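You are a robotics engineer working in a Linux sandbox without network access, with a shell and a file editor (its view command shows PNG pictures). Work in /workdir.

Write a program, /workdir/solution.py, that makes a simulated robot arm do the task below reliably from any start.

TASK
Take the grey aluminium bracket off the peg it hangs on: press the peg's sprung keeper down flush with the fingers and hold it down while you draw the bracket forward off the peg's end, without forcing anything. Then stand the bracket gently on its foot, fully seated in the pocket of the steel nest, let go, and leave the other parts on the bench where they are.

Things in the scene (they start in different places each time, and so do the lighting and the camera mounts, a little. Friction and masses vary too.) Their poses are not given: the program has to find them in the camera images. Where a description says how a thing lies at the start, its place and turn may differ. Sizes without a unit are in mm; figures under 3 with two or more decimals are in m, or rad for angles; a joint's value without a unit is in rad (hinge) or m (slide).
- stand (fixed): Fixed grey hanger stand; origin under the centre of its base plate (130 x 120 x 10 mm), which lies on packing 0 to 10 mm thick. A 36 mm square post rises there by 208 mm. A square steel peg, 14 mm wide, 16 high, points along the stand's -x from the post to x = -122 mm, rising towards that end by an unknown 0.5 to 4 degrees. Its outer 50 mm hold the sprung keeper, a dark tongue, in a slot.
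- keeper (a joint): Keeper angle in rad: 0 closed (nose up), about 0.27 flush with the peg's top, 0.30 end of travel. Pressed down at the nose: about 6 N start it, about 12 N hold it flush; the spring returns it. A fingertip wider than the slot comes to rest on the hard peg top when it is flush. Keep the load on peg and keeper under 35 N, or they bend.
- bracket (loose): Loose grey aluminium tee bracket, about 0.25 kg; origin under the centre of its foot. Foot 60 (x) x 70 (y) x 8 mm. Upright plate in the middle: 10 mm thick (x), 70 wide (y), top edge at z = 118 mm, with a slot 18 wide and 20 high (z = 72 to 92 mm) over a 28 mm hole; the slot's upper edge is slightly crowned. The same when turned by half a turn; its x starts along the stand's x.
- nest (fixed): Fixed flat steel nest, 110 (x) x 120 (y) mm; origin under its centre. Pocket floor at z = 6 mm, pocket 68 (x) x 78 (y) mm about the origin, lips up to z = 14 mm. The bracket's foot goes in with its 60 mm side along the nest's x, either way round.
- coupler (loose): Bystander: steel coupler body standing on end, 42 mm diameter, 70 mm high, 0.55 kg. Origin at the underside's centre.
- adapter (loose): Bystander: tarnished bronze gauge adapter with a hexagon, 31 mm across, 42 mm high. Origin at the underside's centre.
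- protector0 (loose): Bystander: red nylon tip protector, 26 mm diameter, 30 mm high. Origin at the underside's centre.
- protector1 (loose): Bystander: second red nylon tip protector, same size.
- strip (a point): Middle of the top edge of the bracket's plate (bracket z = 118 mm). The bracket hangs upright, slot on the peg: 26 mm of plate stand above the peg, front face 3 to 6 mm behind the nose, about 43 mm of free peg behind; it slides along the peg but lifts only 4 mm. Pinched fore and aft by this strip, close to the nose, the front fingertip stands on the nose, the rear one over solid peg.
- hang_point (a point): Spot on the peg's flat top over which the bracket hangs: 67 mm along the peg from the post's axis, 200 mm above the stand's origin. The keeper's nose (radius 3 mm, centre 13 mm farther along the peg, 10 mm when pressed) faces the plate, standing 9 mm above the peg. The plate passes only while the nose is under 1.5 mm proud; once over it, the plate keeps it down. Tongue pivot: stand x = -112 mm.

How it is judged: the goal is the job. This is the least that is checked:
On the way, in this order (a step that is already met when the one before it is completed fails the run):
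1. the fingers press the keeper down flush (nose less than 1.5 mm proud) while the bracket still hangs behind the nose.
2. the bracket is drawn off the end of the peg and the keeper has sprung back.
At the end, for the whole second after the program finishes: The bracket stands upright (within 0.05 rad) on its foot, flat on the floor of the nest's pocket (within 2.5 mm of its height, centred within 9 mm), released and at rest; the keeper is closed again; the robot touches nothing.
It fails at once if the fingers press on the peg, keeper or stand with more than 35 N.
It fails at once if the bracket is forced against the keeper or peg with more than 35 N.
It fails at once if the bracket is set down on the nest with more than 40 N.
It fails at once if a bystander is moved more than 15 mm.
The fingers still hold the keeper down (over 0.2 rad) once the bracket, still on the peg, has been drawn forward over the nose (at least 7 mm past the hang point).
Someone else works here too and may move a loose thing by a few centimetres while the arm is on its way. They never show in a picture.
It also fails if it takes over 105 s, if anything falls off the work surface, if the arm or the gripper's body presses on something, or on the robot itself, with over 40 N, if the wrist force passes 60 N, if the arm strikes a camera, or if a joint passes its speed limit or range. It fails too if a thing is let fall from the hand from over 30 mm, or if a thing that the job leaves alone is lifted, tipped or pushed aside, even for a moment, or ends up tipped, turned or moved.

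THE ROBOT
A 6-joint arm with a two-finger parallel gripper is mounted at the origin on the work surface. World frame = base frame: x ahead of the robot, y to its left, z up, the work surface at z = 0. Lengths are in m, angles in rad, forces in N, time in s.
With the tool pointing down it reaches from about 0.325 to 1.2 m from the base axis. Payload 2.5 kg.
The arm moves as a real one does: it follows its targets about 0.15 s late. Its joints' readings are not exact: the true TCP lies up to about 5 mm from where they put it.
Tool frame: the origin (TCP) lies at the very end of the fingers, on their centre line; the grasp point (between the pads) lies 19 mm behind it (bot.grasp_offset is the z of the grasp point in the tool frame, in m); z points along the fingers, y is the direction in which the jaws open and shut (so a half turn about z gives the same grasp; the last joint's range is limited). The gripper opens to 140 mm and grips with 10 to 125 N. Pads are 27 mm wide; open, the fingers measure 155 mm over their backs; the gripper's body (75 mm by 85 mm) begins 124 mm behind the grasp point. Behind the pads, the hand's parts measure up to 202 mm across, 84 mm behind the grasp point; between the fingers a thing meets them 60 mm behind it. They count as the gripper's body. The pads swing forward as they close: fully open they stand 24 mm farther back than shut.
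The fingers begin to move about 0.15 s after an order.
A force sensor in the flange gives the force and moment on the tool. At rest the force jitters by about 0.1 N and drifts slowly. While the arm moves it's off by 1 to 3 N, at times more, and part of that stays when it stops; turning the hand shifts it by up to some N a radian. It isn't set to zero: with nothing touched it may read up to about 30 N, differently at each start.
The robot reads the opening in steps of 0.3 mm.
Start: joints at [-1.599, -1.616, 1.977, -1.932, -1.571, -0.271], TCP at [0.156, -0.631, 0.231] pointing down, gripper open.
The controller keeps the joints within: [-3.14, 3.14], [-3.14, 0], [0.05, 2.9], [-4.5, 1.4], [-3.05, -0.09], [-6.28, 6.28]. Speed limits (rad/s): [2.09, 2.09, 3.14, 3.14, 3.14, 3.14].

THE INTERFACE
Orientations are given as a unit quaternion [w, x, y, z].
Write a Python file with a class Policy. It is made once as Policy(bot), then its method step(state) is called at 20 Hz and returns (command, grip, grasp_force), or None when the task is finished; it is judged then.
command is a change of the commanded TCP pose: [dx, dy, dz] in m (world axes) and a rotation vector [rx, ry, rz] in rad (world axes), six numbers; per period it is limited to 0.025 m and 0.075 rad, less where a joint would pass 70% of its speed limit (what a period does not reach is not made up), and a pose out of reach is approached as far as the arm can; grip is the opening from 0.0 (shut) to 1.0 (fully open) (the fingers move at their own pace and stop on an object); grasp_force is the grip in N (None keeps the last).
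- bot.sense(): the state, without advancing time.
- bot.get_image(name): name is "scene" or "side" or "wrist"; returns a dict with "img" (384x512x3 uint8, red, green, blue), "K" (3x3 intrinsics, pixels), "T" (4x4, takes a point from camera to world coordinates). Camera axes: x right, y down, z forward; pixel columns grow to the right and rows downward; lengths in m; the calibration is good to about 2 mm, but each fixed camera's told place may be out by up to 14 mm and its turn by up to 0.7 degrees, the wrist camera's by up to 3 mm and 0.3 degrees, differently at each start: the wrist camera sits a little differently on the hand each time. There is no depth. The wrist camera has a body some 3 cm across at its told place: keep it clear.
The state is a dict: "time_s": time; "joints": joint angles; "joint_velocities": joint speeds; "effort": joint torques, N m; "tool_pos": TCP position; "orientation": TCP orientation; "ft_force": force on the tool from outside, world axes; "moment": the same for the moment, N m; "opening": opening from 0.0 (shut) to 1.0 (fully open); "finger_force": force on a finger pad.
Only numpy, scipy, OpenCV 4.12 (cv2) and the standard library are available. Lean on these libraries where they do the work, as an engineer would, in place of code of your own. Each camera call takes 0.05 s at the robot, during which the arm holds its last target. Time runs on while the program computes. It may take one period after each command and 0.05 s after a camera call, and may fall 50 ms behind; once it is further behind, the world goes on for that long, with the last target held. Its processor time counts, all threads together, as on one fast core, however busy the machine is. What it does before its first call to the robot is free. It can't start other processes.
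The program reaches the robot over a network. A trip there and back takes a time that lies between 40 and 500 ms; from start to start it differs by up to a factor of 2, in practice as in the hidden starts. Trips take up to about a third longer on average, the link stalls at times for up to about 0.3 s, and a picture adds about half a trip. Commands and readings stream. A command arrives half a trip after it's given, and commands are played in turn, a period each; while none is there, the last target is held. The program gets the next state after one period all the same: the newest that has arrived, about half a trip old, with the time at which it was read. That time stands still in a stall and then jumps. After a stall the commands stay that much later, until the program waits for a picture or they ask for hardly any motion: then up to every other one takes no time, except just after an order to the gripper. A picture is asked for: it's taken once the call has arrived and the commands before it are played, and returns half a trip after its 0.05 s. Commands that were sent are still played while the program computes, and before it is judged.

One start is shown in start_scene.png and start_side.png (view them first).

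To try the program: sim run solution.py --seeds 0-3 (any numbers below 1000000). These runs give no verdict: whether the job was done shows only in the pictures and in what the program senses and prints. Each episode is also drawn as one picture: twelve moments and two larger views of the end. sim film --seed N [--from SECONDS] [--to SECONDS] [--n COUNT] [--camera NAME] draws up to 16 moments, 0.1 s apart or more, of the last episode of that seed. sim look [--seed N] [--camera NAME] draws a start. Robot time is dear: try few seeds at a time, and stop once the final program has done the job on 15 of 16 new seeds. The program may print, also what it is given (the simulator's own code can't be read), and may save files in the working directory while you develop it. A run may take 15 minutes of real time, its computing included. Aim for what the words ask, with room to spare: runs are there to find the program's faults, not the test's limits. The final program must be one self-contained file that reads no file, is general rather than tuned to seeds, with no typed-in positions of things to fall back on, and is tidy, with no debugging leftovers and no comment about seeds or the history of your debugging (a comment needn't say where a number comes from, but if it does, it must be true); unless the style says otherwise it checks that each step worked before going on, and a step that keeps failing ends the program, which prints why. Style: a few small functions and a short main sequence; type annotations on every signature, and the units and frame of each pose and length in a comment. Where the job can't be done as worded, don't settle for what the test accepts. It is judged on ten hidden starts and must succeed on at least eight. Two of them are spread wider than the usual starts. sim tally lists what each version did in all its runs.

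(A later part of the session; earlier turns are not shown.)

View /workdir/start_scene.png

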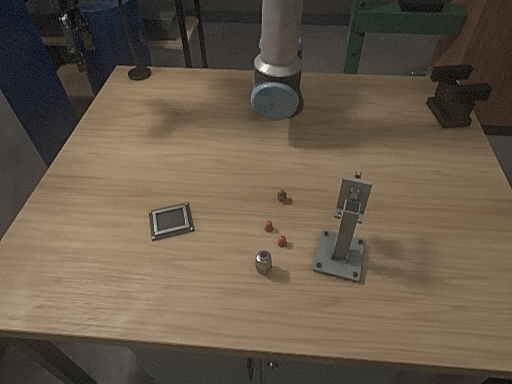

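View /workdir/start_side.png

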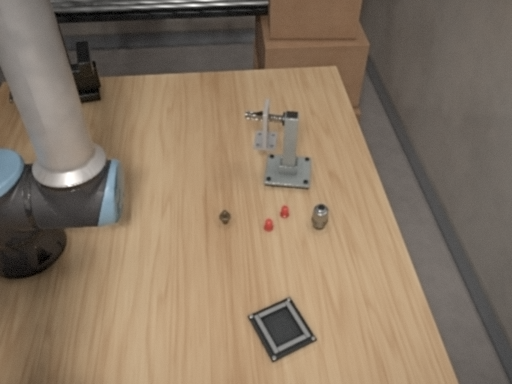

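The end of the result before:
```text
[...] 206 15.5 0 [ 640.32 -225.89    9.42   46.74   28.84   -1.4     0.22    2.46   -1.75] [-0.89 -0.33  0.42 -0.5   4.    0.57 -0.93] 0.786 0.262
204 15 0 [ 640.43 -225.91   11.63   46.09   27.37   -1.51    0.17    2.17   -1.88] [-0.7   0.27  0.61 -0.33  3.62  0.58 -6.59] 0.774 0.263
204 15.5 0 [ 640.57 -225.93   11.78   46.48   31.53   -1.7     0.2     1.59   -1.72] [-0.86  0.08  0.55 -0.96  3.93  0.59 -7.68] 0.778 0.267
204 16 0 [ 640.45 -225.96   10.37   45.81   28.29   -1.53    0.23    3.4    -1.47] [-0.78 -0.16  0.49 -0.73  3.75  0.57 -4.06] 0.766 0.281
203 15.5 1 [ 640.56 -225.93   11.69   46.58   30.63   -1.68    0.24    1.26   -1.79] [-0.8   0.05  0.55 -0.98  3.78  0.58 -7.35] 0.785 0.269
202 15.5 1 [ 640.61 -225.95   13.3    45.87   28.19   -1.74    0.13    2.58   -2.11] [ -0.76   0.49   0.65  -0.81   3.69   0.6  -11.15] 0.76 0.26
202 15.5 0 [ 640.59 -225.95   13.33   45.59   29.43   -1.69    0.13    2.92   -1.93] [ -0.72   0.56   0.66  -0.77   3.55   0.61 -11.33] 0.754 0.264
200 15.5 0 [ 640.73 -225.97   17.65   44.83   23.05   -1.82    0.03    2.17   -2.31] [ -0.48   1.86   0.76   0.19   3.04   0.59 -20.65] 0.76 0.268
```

```bash
cd /workdir; cat > solution.py <<'E'
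"""Take the bracket off its keeper peg and stand it in the nest.

Lengths are in m, angles in rad, forces in N and times in s, in the world frame, unless a
comment says otherwise. The tool always points straight down; its yaw is that of its x axis.
"""
from __future__ import annotations

import itertools
from collections.abc import Callable, Generator
from typing import Any, NamedTuple

import cv2
import numpy as np
from scipy.optimize import least_squares
from scipy.spatial.transform import Rotation

Array = np.ndarray
View = dict[str, Any]  # what bot.get_image returns
Box = tuple[Array, Array]  # pose of the centre (4x4, world, m) and half sizes (m)
Model = Callable[[Array], list[Box]]  # parameters -> the boxes that a thing is made of
Steps = Generator[tuple[Array, float, float], None, Any]  # yields one command per period

MM = 0.001  # m
PERIOD = 0.05  # s
UP = np.array([0.0, 0.0, 1.0])
FULL_OPENING = 140 * MM
PLATE = 10 * MM  # thickness of the bracket's plate
SLOT_TOP = 92 * MM  # height of the slot's upper edge in the bracket's frame

# Expected spread of the wrist camera's mounting error: shift (m) and turn (rad), camera axes.
MOUNT_SPREAD = np.array([2 * MM] * 3 + [0.003] * 3)
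# Expected spread of the parameters of nest_boxes and of stand_boxes about their first guess.
NEST_SPREAD = np.array([20 * MM, 20 * MM, 4 * MM, 0.1])
STAND_SPREAD = np.array([20 * MM, 20 * MM, 5 * MM, 0.1, 0.02, 5 * MM, 2 * MM, 0.03])


class Failure(Exception):
    """A step did not work."""


# ------------------------------------------------------------------ shapes

def frame(xyz: Any, yaw: float = 0.0, pitch: float = 0.0) -> Array:
    """4x4 pose: shift by xyz (m), turn by yaw about z, then by pitch about y (rad)."""
    pose = np.eye(4)
    pose[:3, :3] = Rotation.from_euler("ZY", [yaw, pitch]).as_matrix()
    pose[:3, 3] = xyz
    return pose


def point(pose: Array, x: float, y: float, z: float) -> Array:
    """World position of the point x, y, z (m) of the frame `pose`."""
    return pose[:3] @ [x, y, z, 1.0]


def box(pose: Array, *spans: tuple[float, float]) -> Box:
    """The box with the given spans (mm) along x, y and z of the frame `pose`."""
    low, high = np.array(spans).T * MM
    centre = pose.copy()
    centre[:3, 3] = point(pose, *(low + high) / 2)
    return centre, (high - low) / 2


def nest_boxes(p: Array) -> list[Box]:
    """Base and outer and inner outline of the lips. p: origin x, y, z (world, m), yaw (rad)."""
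    nest = frame(p[:3], p[3])
    return [box(nest, (-55, 55), (-60, 60), (0, 6)),
            box(nest, (-44, 44), (-49, 49), (14, 14)),
            box(nest, (-34, 34), (-39, 39), (14, 14))]


def peg_frame(p: Array) -> Array:
    """World pose of the peg frame: at the hang point, x along the peg's top towards the post."""
    return frame(p[:3], p[3]) @ frame([-67 * MM, 0, 200 * MM], pitch=p[4])


def stand_boxes(p: Array) -> list[Box]:
    """Base, post, the post's cap, peg, and the foot and plate of the hanging bracket.

    p: origin x, y, z (world, m), yaw and peg slope (rad), then the bracket's x and y
    (peg frame, m) and its yaw relative to the stand (rad).
    """
    stand, peg = frame(p[:3], p[3]), peg_frame(p)
    bracket = frame(point(peg, p[5], p[6], 0) - SLOT_TOP * UP, p[3] + p[7])
    return [box(stand, (-65, 65), (-60, 60), (0, 10)),
            box(stand, (-18, 18), (-18, 18), (10, 205)),
            box(stand, (-15.5, 15.5), (-15.5, 15.5), (205.5, 205.5)),
            box(peg, (-55, 43), (-7, 7), (-16, 0)),
            box(bracket, (-30, 30), (-35, 35), (0, 8)),
            box(bracket, (-5, 5), (-35, 35), (8, 118))]


# ------------------------------------------------------------------ fixed cameras

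def project(view: View, points: Array) -> Array:
    """World points (..., 3; m) -> pixels (..., 2)."""
    rays = (points - view["T"][:3, 3]) @ view["T"][:3, :3] @ view["K"].T
    return rays[..., :2] / rays[..., 2:]


def sample(image: Array, pixels: Array) -> Array:
    """The image's values at a table of pixels (rows, columns, 2)."""
    return cv2.remap(image, pixels.astype(np.float32), None, cv2.INTER_LINEAR)


def greyness(view: View) -> Array:
    """Per pixel: 0 where it has the warm colour of the bench, 1 where it is grey."""
    rgb = cv2.GaussianBlur(view["img"].astype(np.float32), (0, 0), 1.0)
    warmth = (rgb[..., 0] - rgb[..., 2]) / (rgb.sum(axis=2) + 10)
    bench = np.median(warmth[100:300, 130:380])
    return np.clip((0.9 - warmth / bench) / 0.25, 0, 1)


def grey_plates(views: list[View]) -> list[Array]:
    """Grey squares of a fixture's size lying on the bench: x, y (world, m), z = 0, yaw (rad)."""
    cell, corner = 3 * MM, np.array([0.25, -0.6])  # a map of the bench in front of the robot
    x, y = np.meshgrid(np.arange(corner[0], 0.94, cell), np.arange(corner[1], 0.6, cell))
    bench = np.dstack([x, y, np.full_like(x, 12 * MM)])
    grey = np.min([sample(greyness(v), project(v, bench)) for v in views], axis=0)
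    mask = cv2.morphologyEx(np.uint8(grey > 0.4), cv2.MORPH_CLOSE, np.ones((3, 3)))
    cv2.drawContours(mask, cv2.findContours(mask, cv2.RETR_EXTERNAL, cv2.CHAIN_APPROX_SIMPLE)[0], -1, 1, -1)
    mask = cv2.morphologyEx(mask, cv2.MORPH_OPEN, cv2.getStructuringElement(cv2.MORPH_ELLIPSE, (15, 15)))
    outlines = cv2.findContours(mask, cv2.RETR_EXTERNAL, cv2.CHAIN_APPROX_SIMPLE)[0]
    return [np.array([*(corner + cell * np.array(centre)), 0, np.radians((angle + 45) % 90 - 45)])
            for centre, size, angle in map(cv2.minAreaRect, outlines)
            if 70 * MM < cell * min(size) and cell * max(size) < 190 * MM]


def survey(views: list[View]) -> tuple[Array, Array]:
    """First guesses of the parameters of nest_boxes and stand_boxes, from the fixed cameras."""
    plates, greys = grey_plates(views), [greyness(v) for v in views]
    if len(plates) < 2:
        raise Failure("the fixed cameras do not show both the stand and the nest")
    # Points inside the post, the peg and the hanging plate (stand frame, m).
    inside = np.array([(0, 0, z) for z in range(60, 210, 10)] + [(x, 0, 195) for x in range(-115, -20, 10)]
                      + [(-67, y, z) for y in (-20, 0, 20) for z in range(120, 230, 20)]) * MM

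    def standlike(p: Array) -> float:
        points = np.array([[point(frame(p[:3], p[3]), *q) for q in inside]])
        return np.mean([sample(g, project(v, points)) for g, v in zip(greys, views)])

    stand = max((p + [0, 0, 5 * MM, k * np.pi / 2] for p in plates for k in (-2, -1, 0, 1)), key=standlike)
    others = [p for p in plates if np.any(p[:2] != stand[:2])]
    nest = min(others, key=lambda p: np.linalg.norm(p[:2] - stand[:2]))
    return nest, np.r_[stand, np.radians(2.25), 0, 0, 0]


# ------------------------------------------------------------------ wrist camera

class Marks(NamedTuple):
    """Points on those edges of a model that one camera sees."""

    owner: Array  # index of each point's box
    local: Array  # the point in its box's frame (homogeneous, m)
    normal: Array  # unit normal of its edge in the image

    def place(self, boxes: list[Box]) -> Array:
        """The points in the world (m)."""
        poses = np.array([pose for pose, _ in boxes])
        return np.einsum("nij,nj->ni", poses[self.owner, :3], self.local)


def hidden(points: Array, eye: Array, boxes: list[Box]) -> Array:
    """For each point, whether a box stands between it and the eye (world, m)."""
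    blocked = np.zeros(len(points), bool)
    for pose, half in boxes:
        core = np.maximum(half - 0.05 * MM, 0)
        start, ray = (points - pose[:3, 3]) @ pose[:3, :3], (eye - points) @ pose[:3, :3]
        cuts = np.array([-core - start, core - start]) / (ray + 1e-12)
        blocked |= np.maximum(cuts.min(axis=0).max(axis=1), 0) < cuts.max(axis=0).min(axis=1)
    return blocked


def visible_marks(view: View, boxes: list[Box]) -> Marks:
    """Points 3 pixels apart on the boxes' outlines and round the top faces of the tall ones."""
    eye, rows = view["T"][:3, 3], []
    for index, (pose, half) in enumerate(boxes):
        local_eye = (eye - pose[:3, 3]) @ pose[:3, :3]
        for axis, signs in itertools.product(range(3), itertools.product((-1, 1), repeat=2)):
            others = np.delete(np.arange(3), axis)
            faces_seen = np.sum(signs * local_eye[others] > half[others])
            if faces_seen == 1 or (faces_seen == 2 and axis != 2 and half[2] > 6 * MM):
                ends = np.ones((2, 4))
                ends[:, others], ends[:, axis] = signs * half[others], (-half[axis], half[axis])
                du, dv = np.diff(project(view, ends @ pose[:3].T), axis=0)[0]
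                length = np.hypot(du, dv)
                rows += [[index, *(ends[0] + share * (ends[1] - ends[0])), -dv / length, du / length]
                         for share in np.arange(2.5, length - 2.5, 3) / length]
    table = np.array(rows)
    marks = Marks(table[:, 0].astype(int), table[:, 1:5], table[:, 5:].astype(np.float32))
    seen = ~hidden(marks.place(boxes), eye, boxes)
    return Marks(*(column[seen] for column in marks))


def gradients(view: View, blur: float) -> list[Array]:
    """Colour gradients along the image's columns and rows; hue counts twice as much as brightness."""
    lab = cv2.cvtColor(view["img"].astype(np.float32) / 255, cv2.COLOR_RGB2Lab) * np.float32([1, 2, 2])
    lab = cv2.GaussianBlur(lab, (0, 0), blur)
    return [cv2.Scharr(lab, -1, 1, 0, scale=1 / 32), cv2.Scharr(lab, -1, 0, 1, scale=1 / 32)]


def contrast(grads: list[Array], pixels: Array, normal: Array) -> Array:
    """Edge strength at pixels (candidates, marks, 2), across each mark's edge."""
    across = sample(grads[0], pixels) * normal[:, :1] + sample(grads[1], pixels) * normal[:, 1:]
    return np.linalg.norm(across, axis=-1)


def best_match(view: View, model: Model, trials: list[Array], reach: float) -> Array:
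    """The best of the trial parameters, each also shifted by up to `reach` (m) in world x and y."""
    steps = np.arange(-reach, reach + MM, 2 * MM)
    shifts = np.array(list(itertools.product(steps, steps, [0])))
    grads, results = gradients(view, 1.5), []
    for p in trials:
        marks = Marks(*(column[::2] for column in visible_marks(view, model(p))))
        pixels = project(view, marks.place(model(p)) + shifts[:, None])
        score = np.tanh(contrast(grads, pixels, marks.normal) / 5).mean(axis=1)
        results.append((score.max(), np.r_[p[:3] + shifts[score.argmax()], p[3:]]))
    return max(results, key=lambda result: result[0])[1]


def varied(p: Array, index: int, changes: Array) -> list[Array]:
    """Copies of p, with each change added to one parameter in turn."""
    return [p + change * np.eye(len(p))[index] for change in changes]


def snap(view: View, boxes: list[Box], reach: float) -> tuple[Marks, Array, Array]:
    """The visible marks, the image edge within `reach` pixels of each, and whether there is one."""
    marks = visible_marks(view, boxes)
    pixels = project(view, marks.place(boxes))
    steps = np.arange(-reach - 0.25, reach + 0.3, 0.25)[:, None]
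    strength = contrast(gradients(view, 0.7), pixels + steps[..., None] * marks.normal, marks.normal)
    inner, steps = strength[1:-1], steps[1:-1]
    peak = (inner >= strength[:-2]) & (inner > strength[2:]) & (inner > 2.5)
    best = (peak * inner / (1 + (steps / reach) ** 2)).argmax(axis=0)
    return marks, pixels + steps[best] * marks.normal, peak.any(axis=0)


def remounted(view: View, error: Array) -> View:
    """The view with its camera shifted (m) and turned (rad) by `error`, in camera axes."""
    change = frame(error[:3])
    change[:3, :3] = Rotation.from_rotvec(error[3:]).as_matrix()
    return {**view, "T": view["T"] @ change}


def fit(views: list[View], model: Model, matches: list[Array], spread: Array) -> tuple[Array, float]:
    """Fit the model and the camera's mounting error to all views, from a rough match in each.

    Returns the model's parameters and the share of its edges that lie on image edges.
    """
    count = len(spread)
    prior, scale = np.r_[np.mean(matches, axis=0), np.zeros(6)], np.r_[spread, MOUNT_SPREAD]
    edges = [snap(view, model(p), 4) for view, p in zip(views, matches)]

    def misses(scaled: Array) -> Array:
        p, error = np.split(prior + scaled * scale, [count])
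        boxes = model(p)
        return np.concatenate([0.3 * scaled] + [
            np.sum((project(remounted(view, error), marks.place(boxes)) - pixels) * marks.normal, axis=1)[found]
            for view, (marks, pixels, found) in zip(views, edges)])

    scaled = least_squares(misses, np.zeros(len(prior)), loss="soft_l1", max_nfev=15).x
    for reach in (3, 2, 1.5):
        p, error = np.split(prior + scaled * scale, [count])
        edges = [snap(remounted(view, error), model(p), reach) for view in views]
        scaled = least_squares(misses, scaled, loss="cauchy", f_scale=reach / 4, max_nfev=12, ftol=1e-4).x
    agreeing = np.sum(np.abs(misses(scaled)[len(prior):]) < 1)
    return (prior + scaled * scale)[:count], agreeing / sum(len(found) for _, _, found in edges)


def match_nest(view: View, guess: Array) -> Array:
    """Rough parameters of the nest in one wrist view."""
    return best_match(view, nest_boxes, varied(guess, 3, np.linspace(-0.16, 0.16, 9)), 26 * MM)


def match_stand(view: View, guess: Array) -> Array:
    """Rough parameters of the stand, and of the bracket anywhere along the peg, in one wrist view."""
    bare = best_match(view, lambda p: stand_boxes(p)[:4], varied(guess, 3, np.linspace(-0.2, 0.2, 11)), 26 * MM)
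    bare[5] = 0
    return best_match(view, stand_boxes, varied(bare, 5, np.arange(-4, 42, 2) * MM), 2 * MM)


# ------------------------------------------------------------------ arm

class Arm:
    """Keeps the commanded pose and grip, and turns motions into one command per period."""

    def __init__(self, bot: Any, state: dict[str, Any]) -> None:
        self.bot, self.state = bot, state
        self.target = np.array(state["tool_pos"])  # commanded TCP (world, m)
        x_axis = Rotation.from_quat(state["orientation"], scalar_first=True).apply([1, 0, 0])
        self.yaw = np.arctan2(x_axis[1], x_axis[0])  # commanded yaw (rad)
        self.opening, self.squeeze = FULL_OPENING, 20.0  # m, N
        self.zero = np.array(state["ft_force"])  # reading with nothing touched (N)

    @property
    def tcp(self) -> Array:
        """Measured TCP (world, m)."""
        return np.array(self.state["tool_pos"])

    @property
    def force(self) -> Array:
        """Force on the tool since the last tare (world, N)."""
        return self.state["ft_force"] - self.zero

    @property
    def gap(self) -> float:
        """Measured opening (m)."""
        return self.state["opening"] * FULL_OPENING

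    def go(self, target: Array, yaw: float | None = None) -> Steps:
        """Command a pose for one period."""
        yaw = self.yaw if yaw is None else yaw
        command = np.r_[target - self.target, 0, 0, yaw - self.yaw]
        self.target, self.yaw = np.array(target), yaw
        yield command, self.opening / FULL_OPENING, self.squeeze

    def wait(self, seconds: float) -> Steps:
        """Hold the target."""
        for _ in range(round(seconds / PERIOD)):
            yield from self.go(self.target)

    def move(self, goal: Array, yaw: float | None = None, speed: float = 0.4) -> Steps:
        """Move smoothly along a line, at up to `speed` (m/s), and turn to `yaw`."""
        start, start_yaw = self.target, self.yaw
        turn = 0.0 if yaw is None else yaw - start_yaw
        distance = np.linalg.norm(goal - start)
        seconds = max(np.pi / 2 * max(distance / speed, abs(turn) / 1.45), 2.2 * np.sqrt(distance), 0.2)
        for phase in np.linspace(0, np.pi, int(seconds / PERIOD) + 2)[1:]:
            share = (1 - np.cos(phase)) / 2
            yield from self.go(start + share * (goal - start), start_yaw + share * turn)

    def settle(self) -> Steps:
        """Wait until the arm rests at its target."""
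        for _ in range(60):
            yield from self.wait(PERIOD)
            if np.linalg.norm(self.tcp - self.target) < 0.5 * MM and np.abs(self.state["joint_velocities"]).max() < 0.004:
                return
        raise Failure("the arm does not reach its target")

    def mean_force(self) -> Steps:
        """Hold still and return the mean force."""
        readings = []
        for _ in range(5):
            yield from self.wait(PERIOD)
            readings.append(self.force)
        return np.mean(readings, axis=0)

    def tare(self) -> Steps:
        """Take the present force as zero."""
        yield from self.settle()
        self.zero = self.zero + (yield from self.mean_force())

    def grip(self, opening: float, squeeze: float = 20.0) -> Steps:
        """Order an opening (m) and wait for the fingers to stop."""
        self.opening, self.squeeze = opening, squeeze
        yield from self.wait(0.6)
        for _ in range(15):
            before, then = self.gap, self.state["time_s"]
            yield from self.wait(0.2)
            if abs(self.gap - before) < 0.2 * MM and self.state["time_s"] > then + 0.1:
                return

    def look_both_ways(self, spot: Array, yaw: float) -> Steps:
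        """Wrist views from `spot` with the jaws along `yaw`, half a turn apart.

        The camera's mounting error shifts the two views in opposite directions.
        """
        views = []
        for side in sorted((yaw - np.pi / 2, yaw + np.pi / 2), key=lambda a: abs(a - self.yaw)):
            yield from self.move(spot, side)
            yield from self.settle()
            views.append(self.bot.get_image("wrist"))
        return views
E
cp solution.py base.py
cat > exp.py <<'E'

import pickle
class Policy:
    def __init__(s,bot): s.bot=bot; s.arm=None; s.D={'log':[]}; s.tag=''
    def step(s,st):
        if s.arm is None: s.arm=Arm(s.bot,st); s.g=s.main(s.arm)
        a=s.arm; a.state=st
        s.D['log'].append((s.tag,st['time_s'],a.target.copy(),a.tcp,a.force,a.gap,st['finger_force'],st['moment']))
        r=next(s.g,None)
        if r is None or len(s.D['log'])%40==0: pickle.dump(s.D,open(f"data/e_{s.id}.pkl",'wb'))
        return r
    def main(s,arm):
        s.id=int(abs(arm.zero[2])*1000); print(s.id)
        nest,stand=survey([s.bot.get_image(n) for n in('scene','side')])
        yield from arm.move(arm.target+[.05,0,.06])
        V=yield from arm.look_both_ways(point(frame(stand[:3],stand[3]),-.055,0,.255),stand[3])
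        p,sup=fit(V,stand_boxes,[match_stand(v,stand) for v in V],STAND_SPREAD); print(p*1000,sup); s.D['p']=p; s.D['V']=V
        peg=peg_frame(p); yaw=p[3]+np.pi/2*np.sign(arm.yaw-p[3])
        arm.opening=.03
        yield from arm.move(point(peg,p[5],p[6],0)+.05*UP,yaw)
        yield from arm.grip(.03)
        yield from arm.tare()
        s.tag='down'
        yield from arm.move(point(peg,p[5],p[6],0)+.016*UP,speed=.03)
        s.tag='pinch'
        yield from arm.grip(0,15); print(arm.gap)
        s.tag='slide'
        yield from arm.move(point(peg,-.0015,0,0)+.016*UP,speed=.01)
        s.tag='open'
        yield from arm.grip(.012); print(arm.gap)
        yield from arm.tare()
        s.D['i0']=s.bot.get_image('wrist')
        s.tag='press'
        while arm.force[2]<19 and arm.target[2]>peg[2,3]-.007:
            yield from arm.go(arm.target-UP*PERIOD*(.002 if arm.force[2]<9 else .0006))
        s.tag='hold'
        yield from arm.wait(1.5)
        s.D['i1']=s.bot.get_image('wrist')
        s.tag='grip'
        yield from arm.grip(0,40)
        yield from arm.wait(.5)
        s.tag='back'
        while arm.force[2]>15: yield from arm.go(arm.target+UP*PERIOD*.0002)
        s.tag='draw'
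        for i in range(400):
            if np.linalg.norm(arm.force)>28: break
            yield from arm.go(arm.target-peg[:3,0]*PERIOD*.004)
        s.tag='end'
        yield from arm.wait(1)
        s.D['i2']=s.bot.get_image('wrist')
E
cat base.py exp.py > probe.py; sim run probe.py --seeds 2
cat > show.py <<'E'
import pickle,sys,numpy as np
from base import *
D=pickle.load(open(sys.argv[1],'rb')); p=D['p']; peg=peg_frame(p); R=frame([0,0,0],p[3])[:3,:3]
np.set_printoptions(precision=2,suppress=True,linewidth=160,floatmode='fixed')
for i,(tag,t,c,m,f,g,ff,mo) in enumerate(D['log']):
    if tag and i%int(sys.argv[2])==0: print(f'{tag:6s}{t:6.2f}',(c-peg[:3,3])@peg[:3,:3]*1e3,(m-peg[:3,3])@peg[:3,:3]*1e3,f@R,round(g*1e3,1),round(ff,1))
E
python3 show.py $(ls -t data/e_*|head -1) 4
```

```text
seed 2: ran (47.28 s, 0.63 s of it while the program computed)
  peaks (forces smoothed over 0.04 s; joint_speed as a share of its limit): {'wrist_N': 31.11, 'joint_speed': 0.45}
  printed:
    13800
    [ 6.23011167e+02  1.91644257e+02  7.69573110e+00 -2.49498683e+02
      3.31454648e+01 -6.97565979e-01  2.44829556e-02  3.29749568e+00] 0.8243589743589743
    0.008908
    0.012052000000000002
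seed 2 drawn, picture: /workdir/pics/film_17_2.png
1 run
down   11.78 [-2.35  0.02 49.71] [-2.36 -0.00 49.98] [ 0.09  0.04 -0.01] 30.1 0.0
down   11.98 [-2.28  0.02 47.70] [-2.35  0.01 49.90] [-0.04  0.04  0.25] 30.1 0.0
down   12.18 [-2.15  0.02 43.90] [-2.31  0.02 48.49] [0.05 0.39 0.19] 30.1 0.0
down   12.38 [-1.98  0.02 38.79] [-2.18  0.03 45.32] [-0.43  0.09  0.61] 30.1 0.0
down   12.57 [-1.79  0.02 32.98] [-2.06  0.01 40.83] [-0.26  0.12  0.16] 30.1 0.0
down   12.78 [-1.60  0.02 27.17] [-1.86  0.01 35.04] [-0.35  0.59  0.47] 30.1 0.0
down   12.98 [-1.43  0.02 22.06] [-1.67  0.01 29.20] [-0.25 -0.28  0.21] 30.1 0.0
down   13.18 [-1.30  0.02 18.27] [-1.48 -0.00 23.83] [-0.47 -0.23  0.11] 30.1 0.0
down   13.38 [-1.24  0.02 16.25] [-1.38 -0.01 19.53] [-0.42 -0.35  0.24] 30.1 0.0
pinch  13.57 [-1.23  0.02 15.99] [-1.29  0.01 17.06] [-0.95  0.16  0.30] 30.1 0.0
pinch  13.78 [-1.23  0.02 15.99] [-1.24  0.01 16.09] [-0.11  0.23  0.07] 27.8 0.0
pinch  13.97 [-1.23  0.02 15.99] [-1.19  0.04 16.11] [-0.58  0.27  1.35] 8.9 18.8
pinch  14.18 [-1.23  0.02 15.99] [-1.18  0.04 16.11] [-0.73  0.36  1.51] 8.9 18.8
slide  14.38 [-1.51  0.02 15.99] [-1.19  0.03 16.10] [-0.67  0.24  1.55] 8.9 18.8
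open   14.57 [-2.03 -0.00 15.99] [-1.27  0.06 16.11] [0.37 0.57 0.88] 8.9 18.7
open   14.78 [-2.03 -0.00 15.99] [-1.78  0.02 16.12] [0.72 0.36 0.63] 8.9 19.7
open   14.98 [-2.03 -0.00 15.99] [-2.04 -0.03 15.99] [-0.27  0.22  0.13] 12.1 0.0
open   15.18 [-2.03 -0.00 15.99] [-2.03 -0.03 16.00] [-0.19  0.37  0.02] 12.1 0.0
open   15.38 [-2.03 -0.00 15.99] [-2.03 -0.03 15.99] [-0.32  0.44 -0.02] 12.1 0.0
open   15.58 [-2.03 -0.00 15.99] [-2.04 -0.02 15.99] [-0.22  0.34  0.12] 12.1 0.0
press  16.02 [-2.02 -0.00 15.69] [-2.04 -0.02 16.02] [ 0.06 -0.19  0.18] 12.1 0.0
press  16.22 [-2.01 -0.00 15.29] [-2.04 -0.02 15.81] [ 0.06 -0.10  0.12] 12.1 0.0
press  16.42 [-1.99 -0.00 14.89] [-2.02  0.00 15.48] [ 0.11 -0.03  0.07] 12.1 0.0
press  16.61 [-1.98 -0.00 14.49] [-2.02 -0.01 15.07] [-0.09  0.17 -0.05] 12.1 0.0
press  16.79 [-1.97 -0.00 14.09] [-1.97 -0.03 14.72] [ 0.11 -0.27 -0.09] 12.1 0.0
press  17.02 [-1.95 -0.00 13.69] [-1.99 -0.01 14.30] [ 0.13 -0.23 -0.03] 12.1 0.0
press  17.19 [-1.94 -0.00 13.29] [-1.98  0.00 13.96] [-0.18 -0.38 -0.11] 12.1 0.0
press  17.41 [-1.93 -0.00 12.89] [-1.96 -0.02 13.51] [-0.37 -0.07 -0.16] 12.1 0.0
press  17.60 [-1.91 -0.00 12.49] [-1.93 -0.02 13.08] [-0.03 -0.33  0.46] 12.1 0.3
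press  17.80 [-1.90 -0.00 12.09] [-1.83  0.01 12.87] [-1.39 -0.89  3.76] 12.1 1.9
press  18.02 [-1.89 -0.00 11.69] [-1.74  0.04 12.64] [-1.86 -1.33  5.69] 12.1 2.8
press  18.20 [-1.87 -0.00 11.29] [-1.64  0.05 12.35] [-1.39 -1.13  6.29] 12.1 3.0
press  18.41 [-1.86 -0.00 10.89] [-1.56  0.04 12.00] [-0.76 -0.82  6.94] 12.1 3.2
press  18.60 [-1.85 -0.00 10.49] [-1.45  0.03 11.71] [-0.50 -0.97  6.87] 12.1 3.4
press  18.82 [-1.83 -0.00 10.09] [-1.33  0.06 11.36] [ 0.16 -1.01  7.61] 12.1 3.6
press  18.97 [-1.82 -0.00  9.69] [-1.29  0.08 11.11] [ 0.37 -0.83  7.78] 12.1 3.8
press  19.21 [-1.81 -0.00  9.29] [-1.15  0.08 10.77] [ 0.70 -0.97  8.30] 12.1 4.0
press  19.41 [-1.79 -0.00  8.90] [-1.07  0.08 10.44] [ 1.35 -1.31  8.39] 12.1 4.3
press  19.60 [-1.78 -0.00  8.50] [-1.01  0.10 10.08] [ 1.75 -1.34  8.96] 12.1 4.5
press  19.82 [-1.78 -0.00  8.31] [-0.91  0.08  9.72] [ 2.44 -1.55  9.30] 12.1 4.7
press  20.01 [-1.77 -0.00  8.19] [-0.79  0.10  9.56] [ 2.31 -1.66  9.87] 12.1 5.1
press  20.22 [-1.77 -0.00  8.07] [-0.80  0.11  9.42] [ 2.15 -1.76 10.35] 12.1 5.3
press  20.40 [-1.76 -0.00  7.95] [-0.76  0.11  9.35] [ 2.50 -1.66 10.33] 12.1 5.3
press  20.62 [-1.76 -0.00  7.83] [-0.73  0.13  9.25] [ 2.65 -1.82 10.36] 12.1 5.4
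press  20.81 [-1.76 -0.00  7.71] [-0.70  0.10  9.13] [ 2.61 -1.94 10.56] 12.1 5.5
press  21.01 [-1.75 -0.00  7.59] [-0.68  0.11  9.04] [ 2.92 -1.83 10.84] 12.1 5.6
press  21.19 [-1.75 -0.00  7.47] [-0.66  0.14  8.96] [ 2.99 -1.81 10.65] 12.1 5.6
press  21.41 [-1.74 -0.00  7.35] [-0.63  0.12  8.86] [ 3.36 -1.94 10.39] 12.1 5.5
press  21.61 [-1.74 -0.00  7.23] [-0.60  0.11  8.74] [ 3.50 -1.80 10.32] 12.1 5.5
press  21.81 [-1.74 -0.00  7.11] [-0.57  0.13  8.66] [ 3.61 -1.77 10.57] 12.1 5.6
press  22.01 [-1.73 -0.00  6.99] [-0.55  0.12  8.55] [ 4.09 -2.10 10.86] 12.1 5.7
press  22.21 [-1.73 -0.00  6.87] [-0.53  0.12  8.45] [ 4.15 -1.94 11.07] 12.1 5.8
press  22.41 [-1.72 -0.00  6.75] [-0.51  0.12  8.33] [ 4.30 -2.29 11.18] 12.1 5.8
press  22.62 [-1.72 -0.00  6.63] [-0.47  0.13  8.24] [ 4.46 -2.34 11.27] 12.1 5.9
press  22.82 [-1.72 -0.00  6.51] [-0.45  0.13  8.14] [ 4.50 -2.32 11.67] 12.1 6.0
press  23.01 [-1.71 -0.00  6.39] [-0.41  0.13  8.06] [ 4.48 -2.28 11.52] 12.1 6.0
press  23.21 [-1.71 -0.00  6.27] [-0.40  0.13  7.94] [ 4.64 -2.25 11.77] 12.1 6.1
press  23.41 [-1.70 -0.00  6.15] [-0.39  0.12  7.80] [ 4.72 -2.18 11.88] 12.1 6.1
press  23.62 [-1.70 -0.00  6.03] [-0.36  0.14  7.73] [ 4.85 -2.40 12.15] 12.1 6.2
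press  23.82 [-1.70 -0.00  5.91] [-0.34  0.13  7.62] [ 4.88 -2.54 12.30] 12.1 6.3
press  24.02 [-1.69 -0.00  5.79] [-0.28  0.13  7.55] [ 5.07 -2.41 12.37] 12.1 6.3
press  24.21 [-1.69 -0.00  5.67] [-0.26  0.12  7.42] [ 5.16 -2.34 12.52] 12.1 6.4
press  24.42 [-1.68 -0.00  5.55] [-0.24  0.14  7.34] [ 5.39 -2.54 12.68] 12.1 6.4
press  24.62 [-1.68 -0.00  5.43] [-0.22  0.15  7.24] [ 5.61 -2.45 12.79] 12.1 6.5
press  24.82 [-1.68 -0.00  5.31] [-0.19  0.13  7.13] [ 5.67 -2.53 12.73] 12.1 6.5
press  25.02 [-1.67 -0.00  5.19] [-0.19  0.13  7.04] [ 5.86 -2.53 12.96] 12.1 6.6
press  25.22 [-1.67 -0.00  5.07] [-0.16  0.14  6.92] [ 6.07 -2.47 12.86] 12.1 6.6
press  25.40 [-1.66 -0.00  4.95] [-0.12  0.12  6.84] [ 6.09 -2.52 12.98] 12.1 6.7
press  25.61 [-1.66 -0.00  4.83] [-0.11  0.14  6.73] [ 5.98 -2.69 13.27] 12.1 6.8
press  25.81 [-1.66 -0.00  4.71] [-0.08  0.14  6.62] [ 6.16 -2.68 13.29] 12.1 6.9
press  26.02 [-1.65 -0.00  4.59] [-0.07  0.15  6.49] [ 6.69 -2.74 13.21] 12.1 6.7
press  26.21 [-1.65 -0.00  4.47] [-0.03  0.15  6.42] [ 6.97 -2.78 13.15] 12.1 6.7
press  26.37 [-1.64 -0.00  4.35] [-0.00  0.15  6.33] [ 6.59 -2.91 13.29] 12.1 7.0
press  26.62 [-1.64 -0.00  4.23] [0.01 0.13 6.21] [ 6.92 -3.04 13.07] 12.1 6.9
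press  26.81 [-1.64 -0.00  4.11] [0.03 0.15 6.10] [ 6.79 -3.24 13.41] 12.1 6.9
press  27.02 [-1.63 -0.00  3.99] [0.07 0.14 6.00] [ 7.13 -3.24 13.01] 12.1 6.9
press  27.21 [-1.63 -0.00  3.87] [0.06 0.17 5.89] [ 7.31 -3.18 13.36] 12.1 7.0
press  27.42 [-1.62 -0.00  3.75] [0.11 0.16 5.79] [ 7.07 -3.16 13.28] 12.1 7.0
press  27.60 [-1.62 -0.00  3.63] [0.11 0.15 5.70] [ 7.45 -3.32 13.48] 12.1 7.1
press  27.82 [-1.62 -0.00  3.51] [0.13 0.16 5.57] [ 7.69 -2.97 13.64] 12.1 6.6
press  28.02 [-1.61 -0.00  3.39] [0.17 0.15 5.49] [ 7.61 -2.94 13.60] 12.1 6.6
press  28.21 [-1.61 -0.00  3.27] [0.17 0.17 5.38] [ 7.80 -3.07 13.63] 12.1 6.6
press  28.36 [-1.60 -0.00  3.15] [0.19 0.16 5.29] [ 7.51 -3.01 14.06] 12.1 6.8
press  28.62 [-1.60 -0.00  3.03] [0.20 0.17 5.15] [ 8.02 -3.06 14.11] 12.1 6.8
press  28.81 [-1.60 -0.00  2.91] [0.24 0.15 5.05] [ 8.30 -3.06 14.34] 12.1 6.8
press  29.01 [-1.59 -0.00  2.79] [0.25 0.17 4.92] [ 8.33 -2.98 14.15] 12.1 6.8
press  29.21 [-1.59 -0.00  2.67] [0.26 0.17 4.84] [ 8.43 -3.09 14.21] 12.1 6.8
press  29.42 [-1.58 -0.00  2.55] [0.30 0.17 4.71] [ 8.41 -3.14 14.25] 12.1 6.8
press  29.61 [-1.58 -0.00  2.43] [0.31 0.16 4.62] [ 8.52 -3.09 14.25] 12.1 6.8
press  29.82 [-1.58 -0.00  2.31] [0.34 0.17 4.52] [ 8.58 -2.97 14.42] 12.1 6.9
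press  30.01 [-1.57 -0.00  2.19] [0.35 0.18 4.42] [ 8.59 -3.02 14.28] 12.1 6.9
press  30.20 [-1.57 -0.00  2.07] [0.35 0.19 4.30] [ 8.59 -3.17 14.77] 12.1 7.1
press  30.42 [-1.56 -0.00  1.95] [0.40 0.16 4.20] [ 8.60 -3.08 14.79] 12.1 7.1
press  30.60 [-1.56 -0.00  1.83] [0.39 0.17 4.06] [ 8.93 -3.02 14.48] 12.1 7.0
press  30.63 [-1.56 -0.00  1.71] [0.41 0.16 4.07] [ 8.49 -3.24 14.59] 12.1 7.1
press  31.01 [-1.55 -0.00  1.59] [0.42 0.17 3.92] [ 8.78 -3.10 14.93] 12.1 7.2
press  31.22 [-1.55 -0.00  1.47] [0.46 0.17 3.80] [ 8.87 -3.17 14.84] 12.1 7.2
press  31.42 [-1.54 -0.00  1.35] [0.48 0.20 3.68] [ 8.58 -3.26 15.87] 12.1 7.7
press  31.61 [-1.54 -0.00  1.23] [0.51 0.20 3.64] [ 8.28 -3.45 16.59] 12.1 8.2
press  31.82 [-1.54 -0.00  1.11] [0.55 0.20 3.61] [ 7.73 -3.73 18.26] 12.1 8.9
hold   32.01 [-1.53 -0.00  1.02] [0.54 0.21 3.54] [ 6.94 -3.87 19.47] 12.1 9.5
hold   32.22 [-1.53 -0.00  1.02] [0.59 0.23 3.50] [ 6.33 -4.19 20.68] 12.1 10.1
hold   32.42 [-1.53 -0.00  1.02] [0.59 0.22 3.52] [ 6.26 -4.18 20.88] 12.1 10.2
hold   32.62 [-1.53 -0.00  1.02] [0.58 0.20 3.49] [ 6.25 -4.25 20.87] 12.1 10.2
hold   32.80 [-1.53 -0.00  1.02] [0.59 0.20 3.48] [ 6.00 -4.30 21.03] 12.1 10.2
hold   33.02 [-1.53 -0.00  1.02] [0.61 0.21 3.51] [ 5.98 -4.29 20.91] 12.1 10.2
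hold   33.22 [-1.53 -0.00  1.02] [0.60 0.22 3.53] [ 5.99 -4.23 20.88] 12.1 10.2
hold   33.41 [-1.53 -0.00  1.02] [0.60 0.19 3.50] [ 6.06 -4.27 20.77] 12.1 10.2
grip   33.84 [-1.53 -0.00  1.02] [0.59 0.21 3.51] [ 6.08 -4.38 20.79] 12.1 10.2
grip   34.05 [-1.53 -0.00  1.02] [0.30 0.23 3.57] [-0.54 -5.47 27.07] 8.4 52.3
grip   34.25 [-1.53 -0.00  1.02] [0.29 0.25 3.56] [-0.33 -5.54 26.99] 8.4 52.3
grip   34.45 [-1.53 -0.00  1.02] [0.29 0.22 3.56] [-0.36 -5.39 26.83] 8.4 52.3
grip   34.64 [-1.53 -0.00  1.02] [0.27 0.25 3.56] [-0.44 -5.57 26.91] 8.4 52.3
grip   34.85 [-1.53 -0.00  1.02] [0.29 0.24 3.57] [-0.36 -5.47 26.90] 8.4 52.3
back   35.03 [-1.53 -0.00  1.03] [0.26 0.23 3.53] [-0.41 -5.46 26.78] 8.4 52.3
back   35.24 [-1.54 -0.00  1.07] [0.28 0.24 3.56] [-0.37 -5.48 26.83] 8.4 52.2
back   35.45 [-1.54 -0.00  1.11] [0.28 0.23 3.56] [-0.06 -5.45 26.24] 8.4 52.1
back   35.62 [-1.54 -0.00  1.15] [0.27 0.23 3.59] [ 0.23 -5.12 25.67] 8.4 52.0
back   35.84 [-1.54 -0.00  1.19] [0.26 0.22 3.57] [ 0.69 -5.01 24.91] 8.4 51.9
back   36.05 [-1.54 -0.00  1.23] [0.26 0.24 3.59] [ 1.01 -5.05 24.39] 8.4 51.7
back   36.25 [-1.54 -0.00  1.27] [0.25 0.23 3.60] [ 1.44 -4.60 23.87] 8.4 51.7
back   36.45 [-1.54 -0.00  1.31] [0.26 0.25 3.62] [ 1.56 -4.66 23.13] 8.4 51.6
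back   36.63 [-1.54 -0.00  1.35] [0.25 0.21 3.62] [ 2.04 -4.53 22.54] 8.4 51.6
back   36.84 [-1.55 -0.00  1.39] [0.23 0.21 3.65] [ 2.16 -4.26 21.80] 8.4 51.7
back   37.04 [-1.55 -0.00  1.43] [0.23 0.21 3.65] [ 2.63 -4.20 21.43] 8.4 51.7
back   37.25 [-1.55 -0.00  1.47] [0.23 0.22 3.66] [ 3.03 -4.14 20.78] 8.4 51.7
back   37.45 [-1.55 -0.00  1.51] [0.23 0.20 3.68] [ 3.33 -3.88 20.38] 8.4 51.7
back   37.59 [-1.55 -0.00  1.55] [0.17 0.21 3.64] [ 3.55 -3.87 19.84] 8.4 51.7
back   37.85 [-1.55 -0.00  1.59] [0.20 0.20 3.68] [ 3.81 -3.64 19.43] 8.4 51.7
back   38.04 [-1.55 -0.00  1.63] [0.20 0.19 3.68] [ 4.05 -3.58 18.86] 8.4 51.7
back   38.24 [-1.56 -0.00  1.67] [0.17 0.20 3.69] [ 4.49 -3.45 17.96] 8.4 51.7
back   38.44 [-1.56 -0.00  1.71] [0.18 0.18 3.71] [ 4.97 -3.45 17.57] 8.4 51.7
back   38.65 [-1.56 -0.00  1.75] [0.16 0.20 3.72] [ 5.11 -3.10 16.75] 8.4 51.7
back   38.85 [-1.56 -0.00  1.79] [0.13 0.20 3.73] [ 5.39 -3.03 16.28] 8.4 51.7
back   39.05 [-1.56 -0.00  1.83] [0.14 0.19 3.73] [ 5.81 -2.92 15.82] 8.4 51.7
back   39.25 [-1.56 -0.00  1.87] [0.14 0.18 3.76] [ 5.99 -2.88 15.38] 8.4 51.7
draw   39.45 [-1.76 -0.00  1.90] [0.11 0.17 3.75] [ 6.30 -2.82 14.89] 8.4 51.7
draw   39.64 [-2.56 -0.00  1.90] [0.09 0.17 3.80] [ 7.20 -2.64 13.88] 8.4 52.0
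draw   39.85 [-3.36 -0.00  1.90] [-0.27  0.15  3.89] [11.24 -2.22 10.94] 8.4 52.7
draw   40.04 [-4.16 -0.00  1.90] [-0.62  0.17  4.18] [14.33 -2.67 11.65] 8.4 54.8
draw   40.24 [-4.96 -0.00  1.90] [-1.06  0.20  4.47] [16.95 -2.57 12.49] 8.4 56.5
draw   40.44 [-5.76 -0.00  1.90] [-2.10  0.24  4.30] [15.39 -1.24 11.78] 8.4 55.3
draw   40.63 [-6.56 -0.00  1.90] [-2.83  0.28  4.29] [15.32 -1.13 11.57] 8.4 55.3
draw   40.83 [-7.36 -0.00  1.90] [-3.35  0.31  4.52] [18.06 -1.04 12.19] 8.4 58.3
draw   41.04 [-8.16 -0.00  1.90] [-4.36  0.30  4.38] [15.48 -0.69 11.67] 8.4 55.6
draw   41.24 [-8.96 -0.00  1.90] [-5.00  0.33  4.51] [17.23 -0.58 12.31] 8.4 56.8
draw   41.42 [-9.76 -0.00  1.90] [-5.81  0.34  4.45] [15.71 -0.73 11.44] 8.4 55.7
draw   41.65 [-10.56  -0.00   1.90] [-7.39  0.31  3.93] [10.73 -0.21 11.60] 8.4 52.0
draw   41.85 [-11.36  -0.00   1.90] [-8.15  0.31  3.96] [11.21 -0.42 11.45] 8.4 52.3
draw   42.04 [-12.16  -0.00   1.90] [-8.89  0.32  3.98] [11.01 -0.06 11.15] 8.4 44.6
draw   42.24 [-12.96  -0.00   1.90] [-9.80  0.32  3.92] [ 9.61 -0.43 12.39] 8.4 42.9
draw   42.45 [-13.76  -0.00   1.90] [-10.73   0.33   3.89] [ 8.50 -0.16 13.62] 8.4 44.1
draw   42.65 [-14.56  -0.00   1.90] [-11.56   0.34   3.90] [ 7.89 -0.51 14.02] 8.4 44.9
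draw   42.84 [-15.36  -0.00   1.90] [-12.38   0.35   3.89] [ 6.85 -0.42 14.59] 8.4 45.9
draw   43.04 [-16.16  -0.00   1.90] [-13.19   0.37   3.92] [ 6.51 -0.58 14.67] 8.4 45.9
draw   43.25 [-16.96  -0.00   1.90] [-13.99   0.37   3.91] [ 6.85 -0.65 14.35] 8.4 45.6
draw   43.45 [-17.76  -0.00   1.90] [-14.80   0.37   3.92] [ 7.00  0.02 14.58] 8.4 45.7
draw   43.64 [-18.56  -0.00   1.90] [-15.45   0.37   3.96] [ 9.01 -0.07 13.43] 8.4 42.2
draw   43.80 [-19.36  -0.00   1.90] [-15.91   0.37   4.04] [11.94  0.28 12.19] 8.4 38.4
draw   44.05 [-20.16  -0.00   1.90] [-16.49   0.37   4.27] [15.43 -0.14 11.69] 8.4 36.7
draw   44.25 [-20.96  -0.00   1.90] [-16.71   0.38   4.49] [17.85 -0.15 12.02] 8.4 36.7
draw   44.44 [-21.76  -0.00   1.90] [-17.03   0.40   4.82] [21.10 -0.58 12.83] 8.4 36.7
draw   44.63 [-22.56  -0.00   1.90] [-17.39   0.43   5.17] [24.34 -0.37 13.34] 8.4 36.2
end    44.85 [-22.76  -0.00   1.90] [-17.82   0.44   5.49] [26.89 -0.60 14.42] 8.4 35.6
end    45.04 [-22.76  -0.00   1.90] [-18.57   0.47   5.52] [27.01 -0.76 14.61] 8.4 36.7
end    45.25 [-22.76  -0.00   1.90] [-18.73   0.45   5.54] [26.72 -0.42 14.69] 8.4 38.0
end    45.43 [-22.76  -0.00   1.90] [-18.72   0.46   5.56] [26.87 -0.46 14.73] 8.4 38.0
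end    45.65 [-22.76  -0.00   1.90] [-18.72   0.46   5.55] [26.86 -0.57 14.78] 8.4 38.0
```

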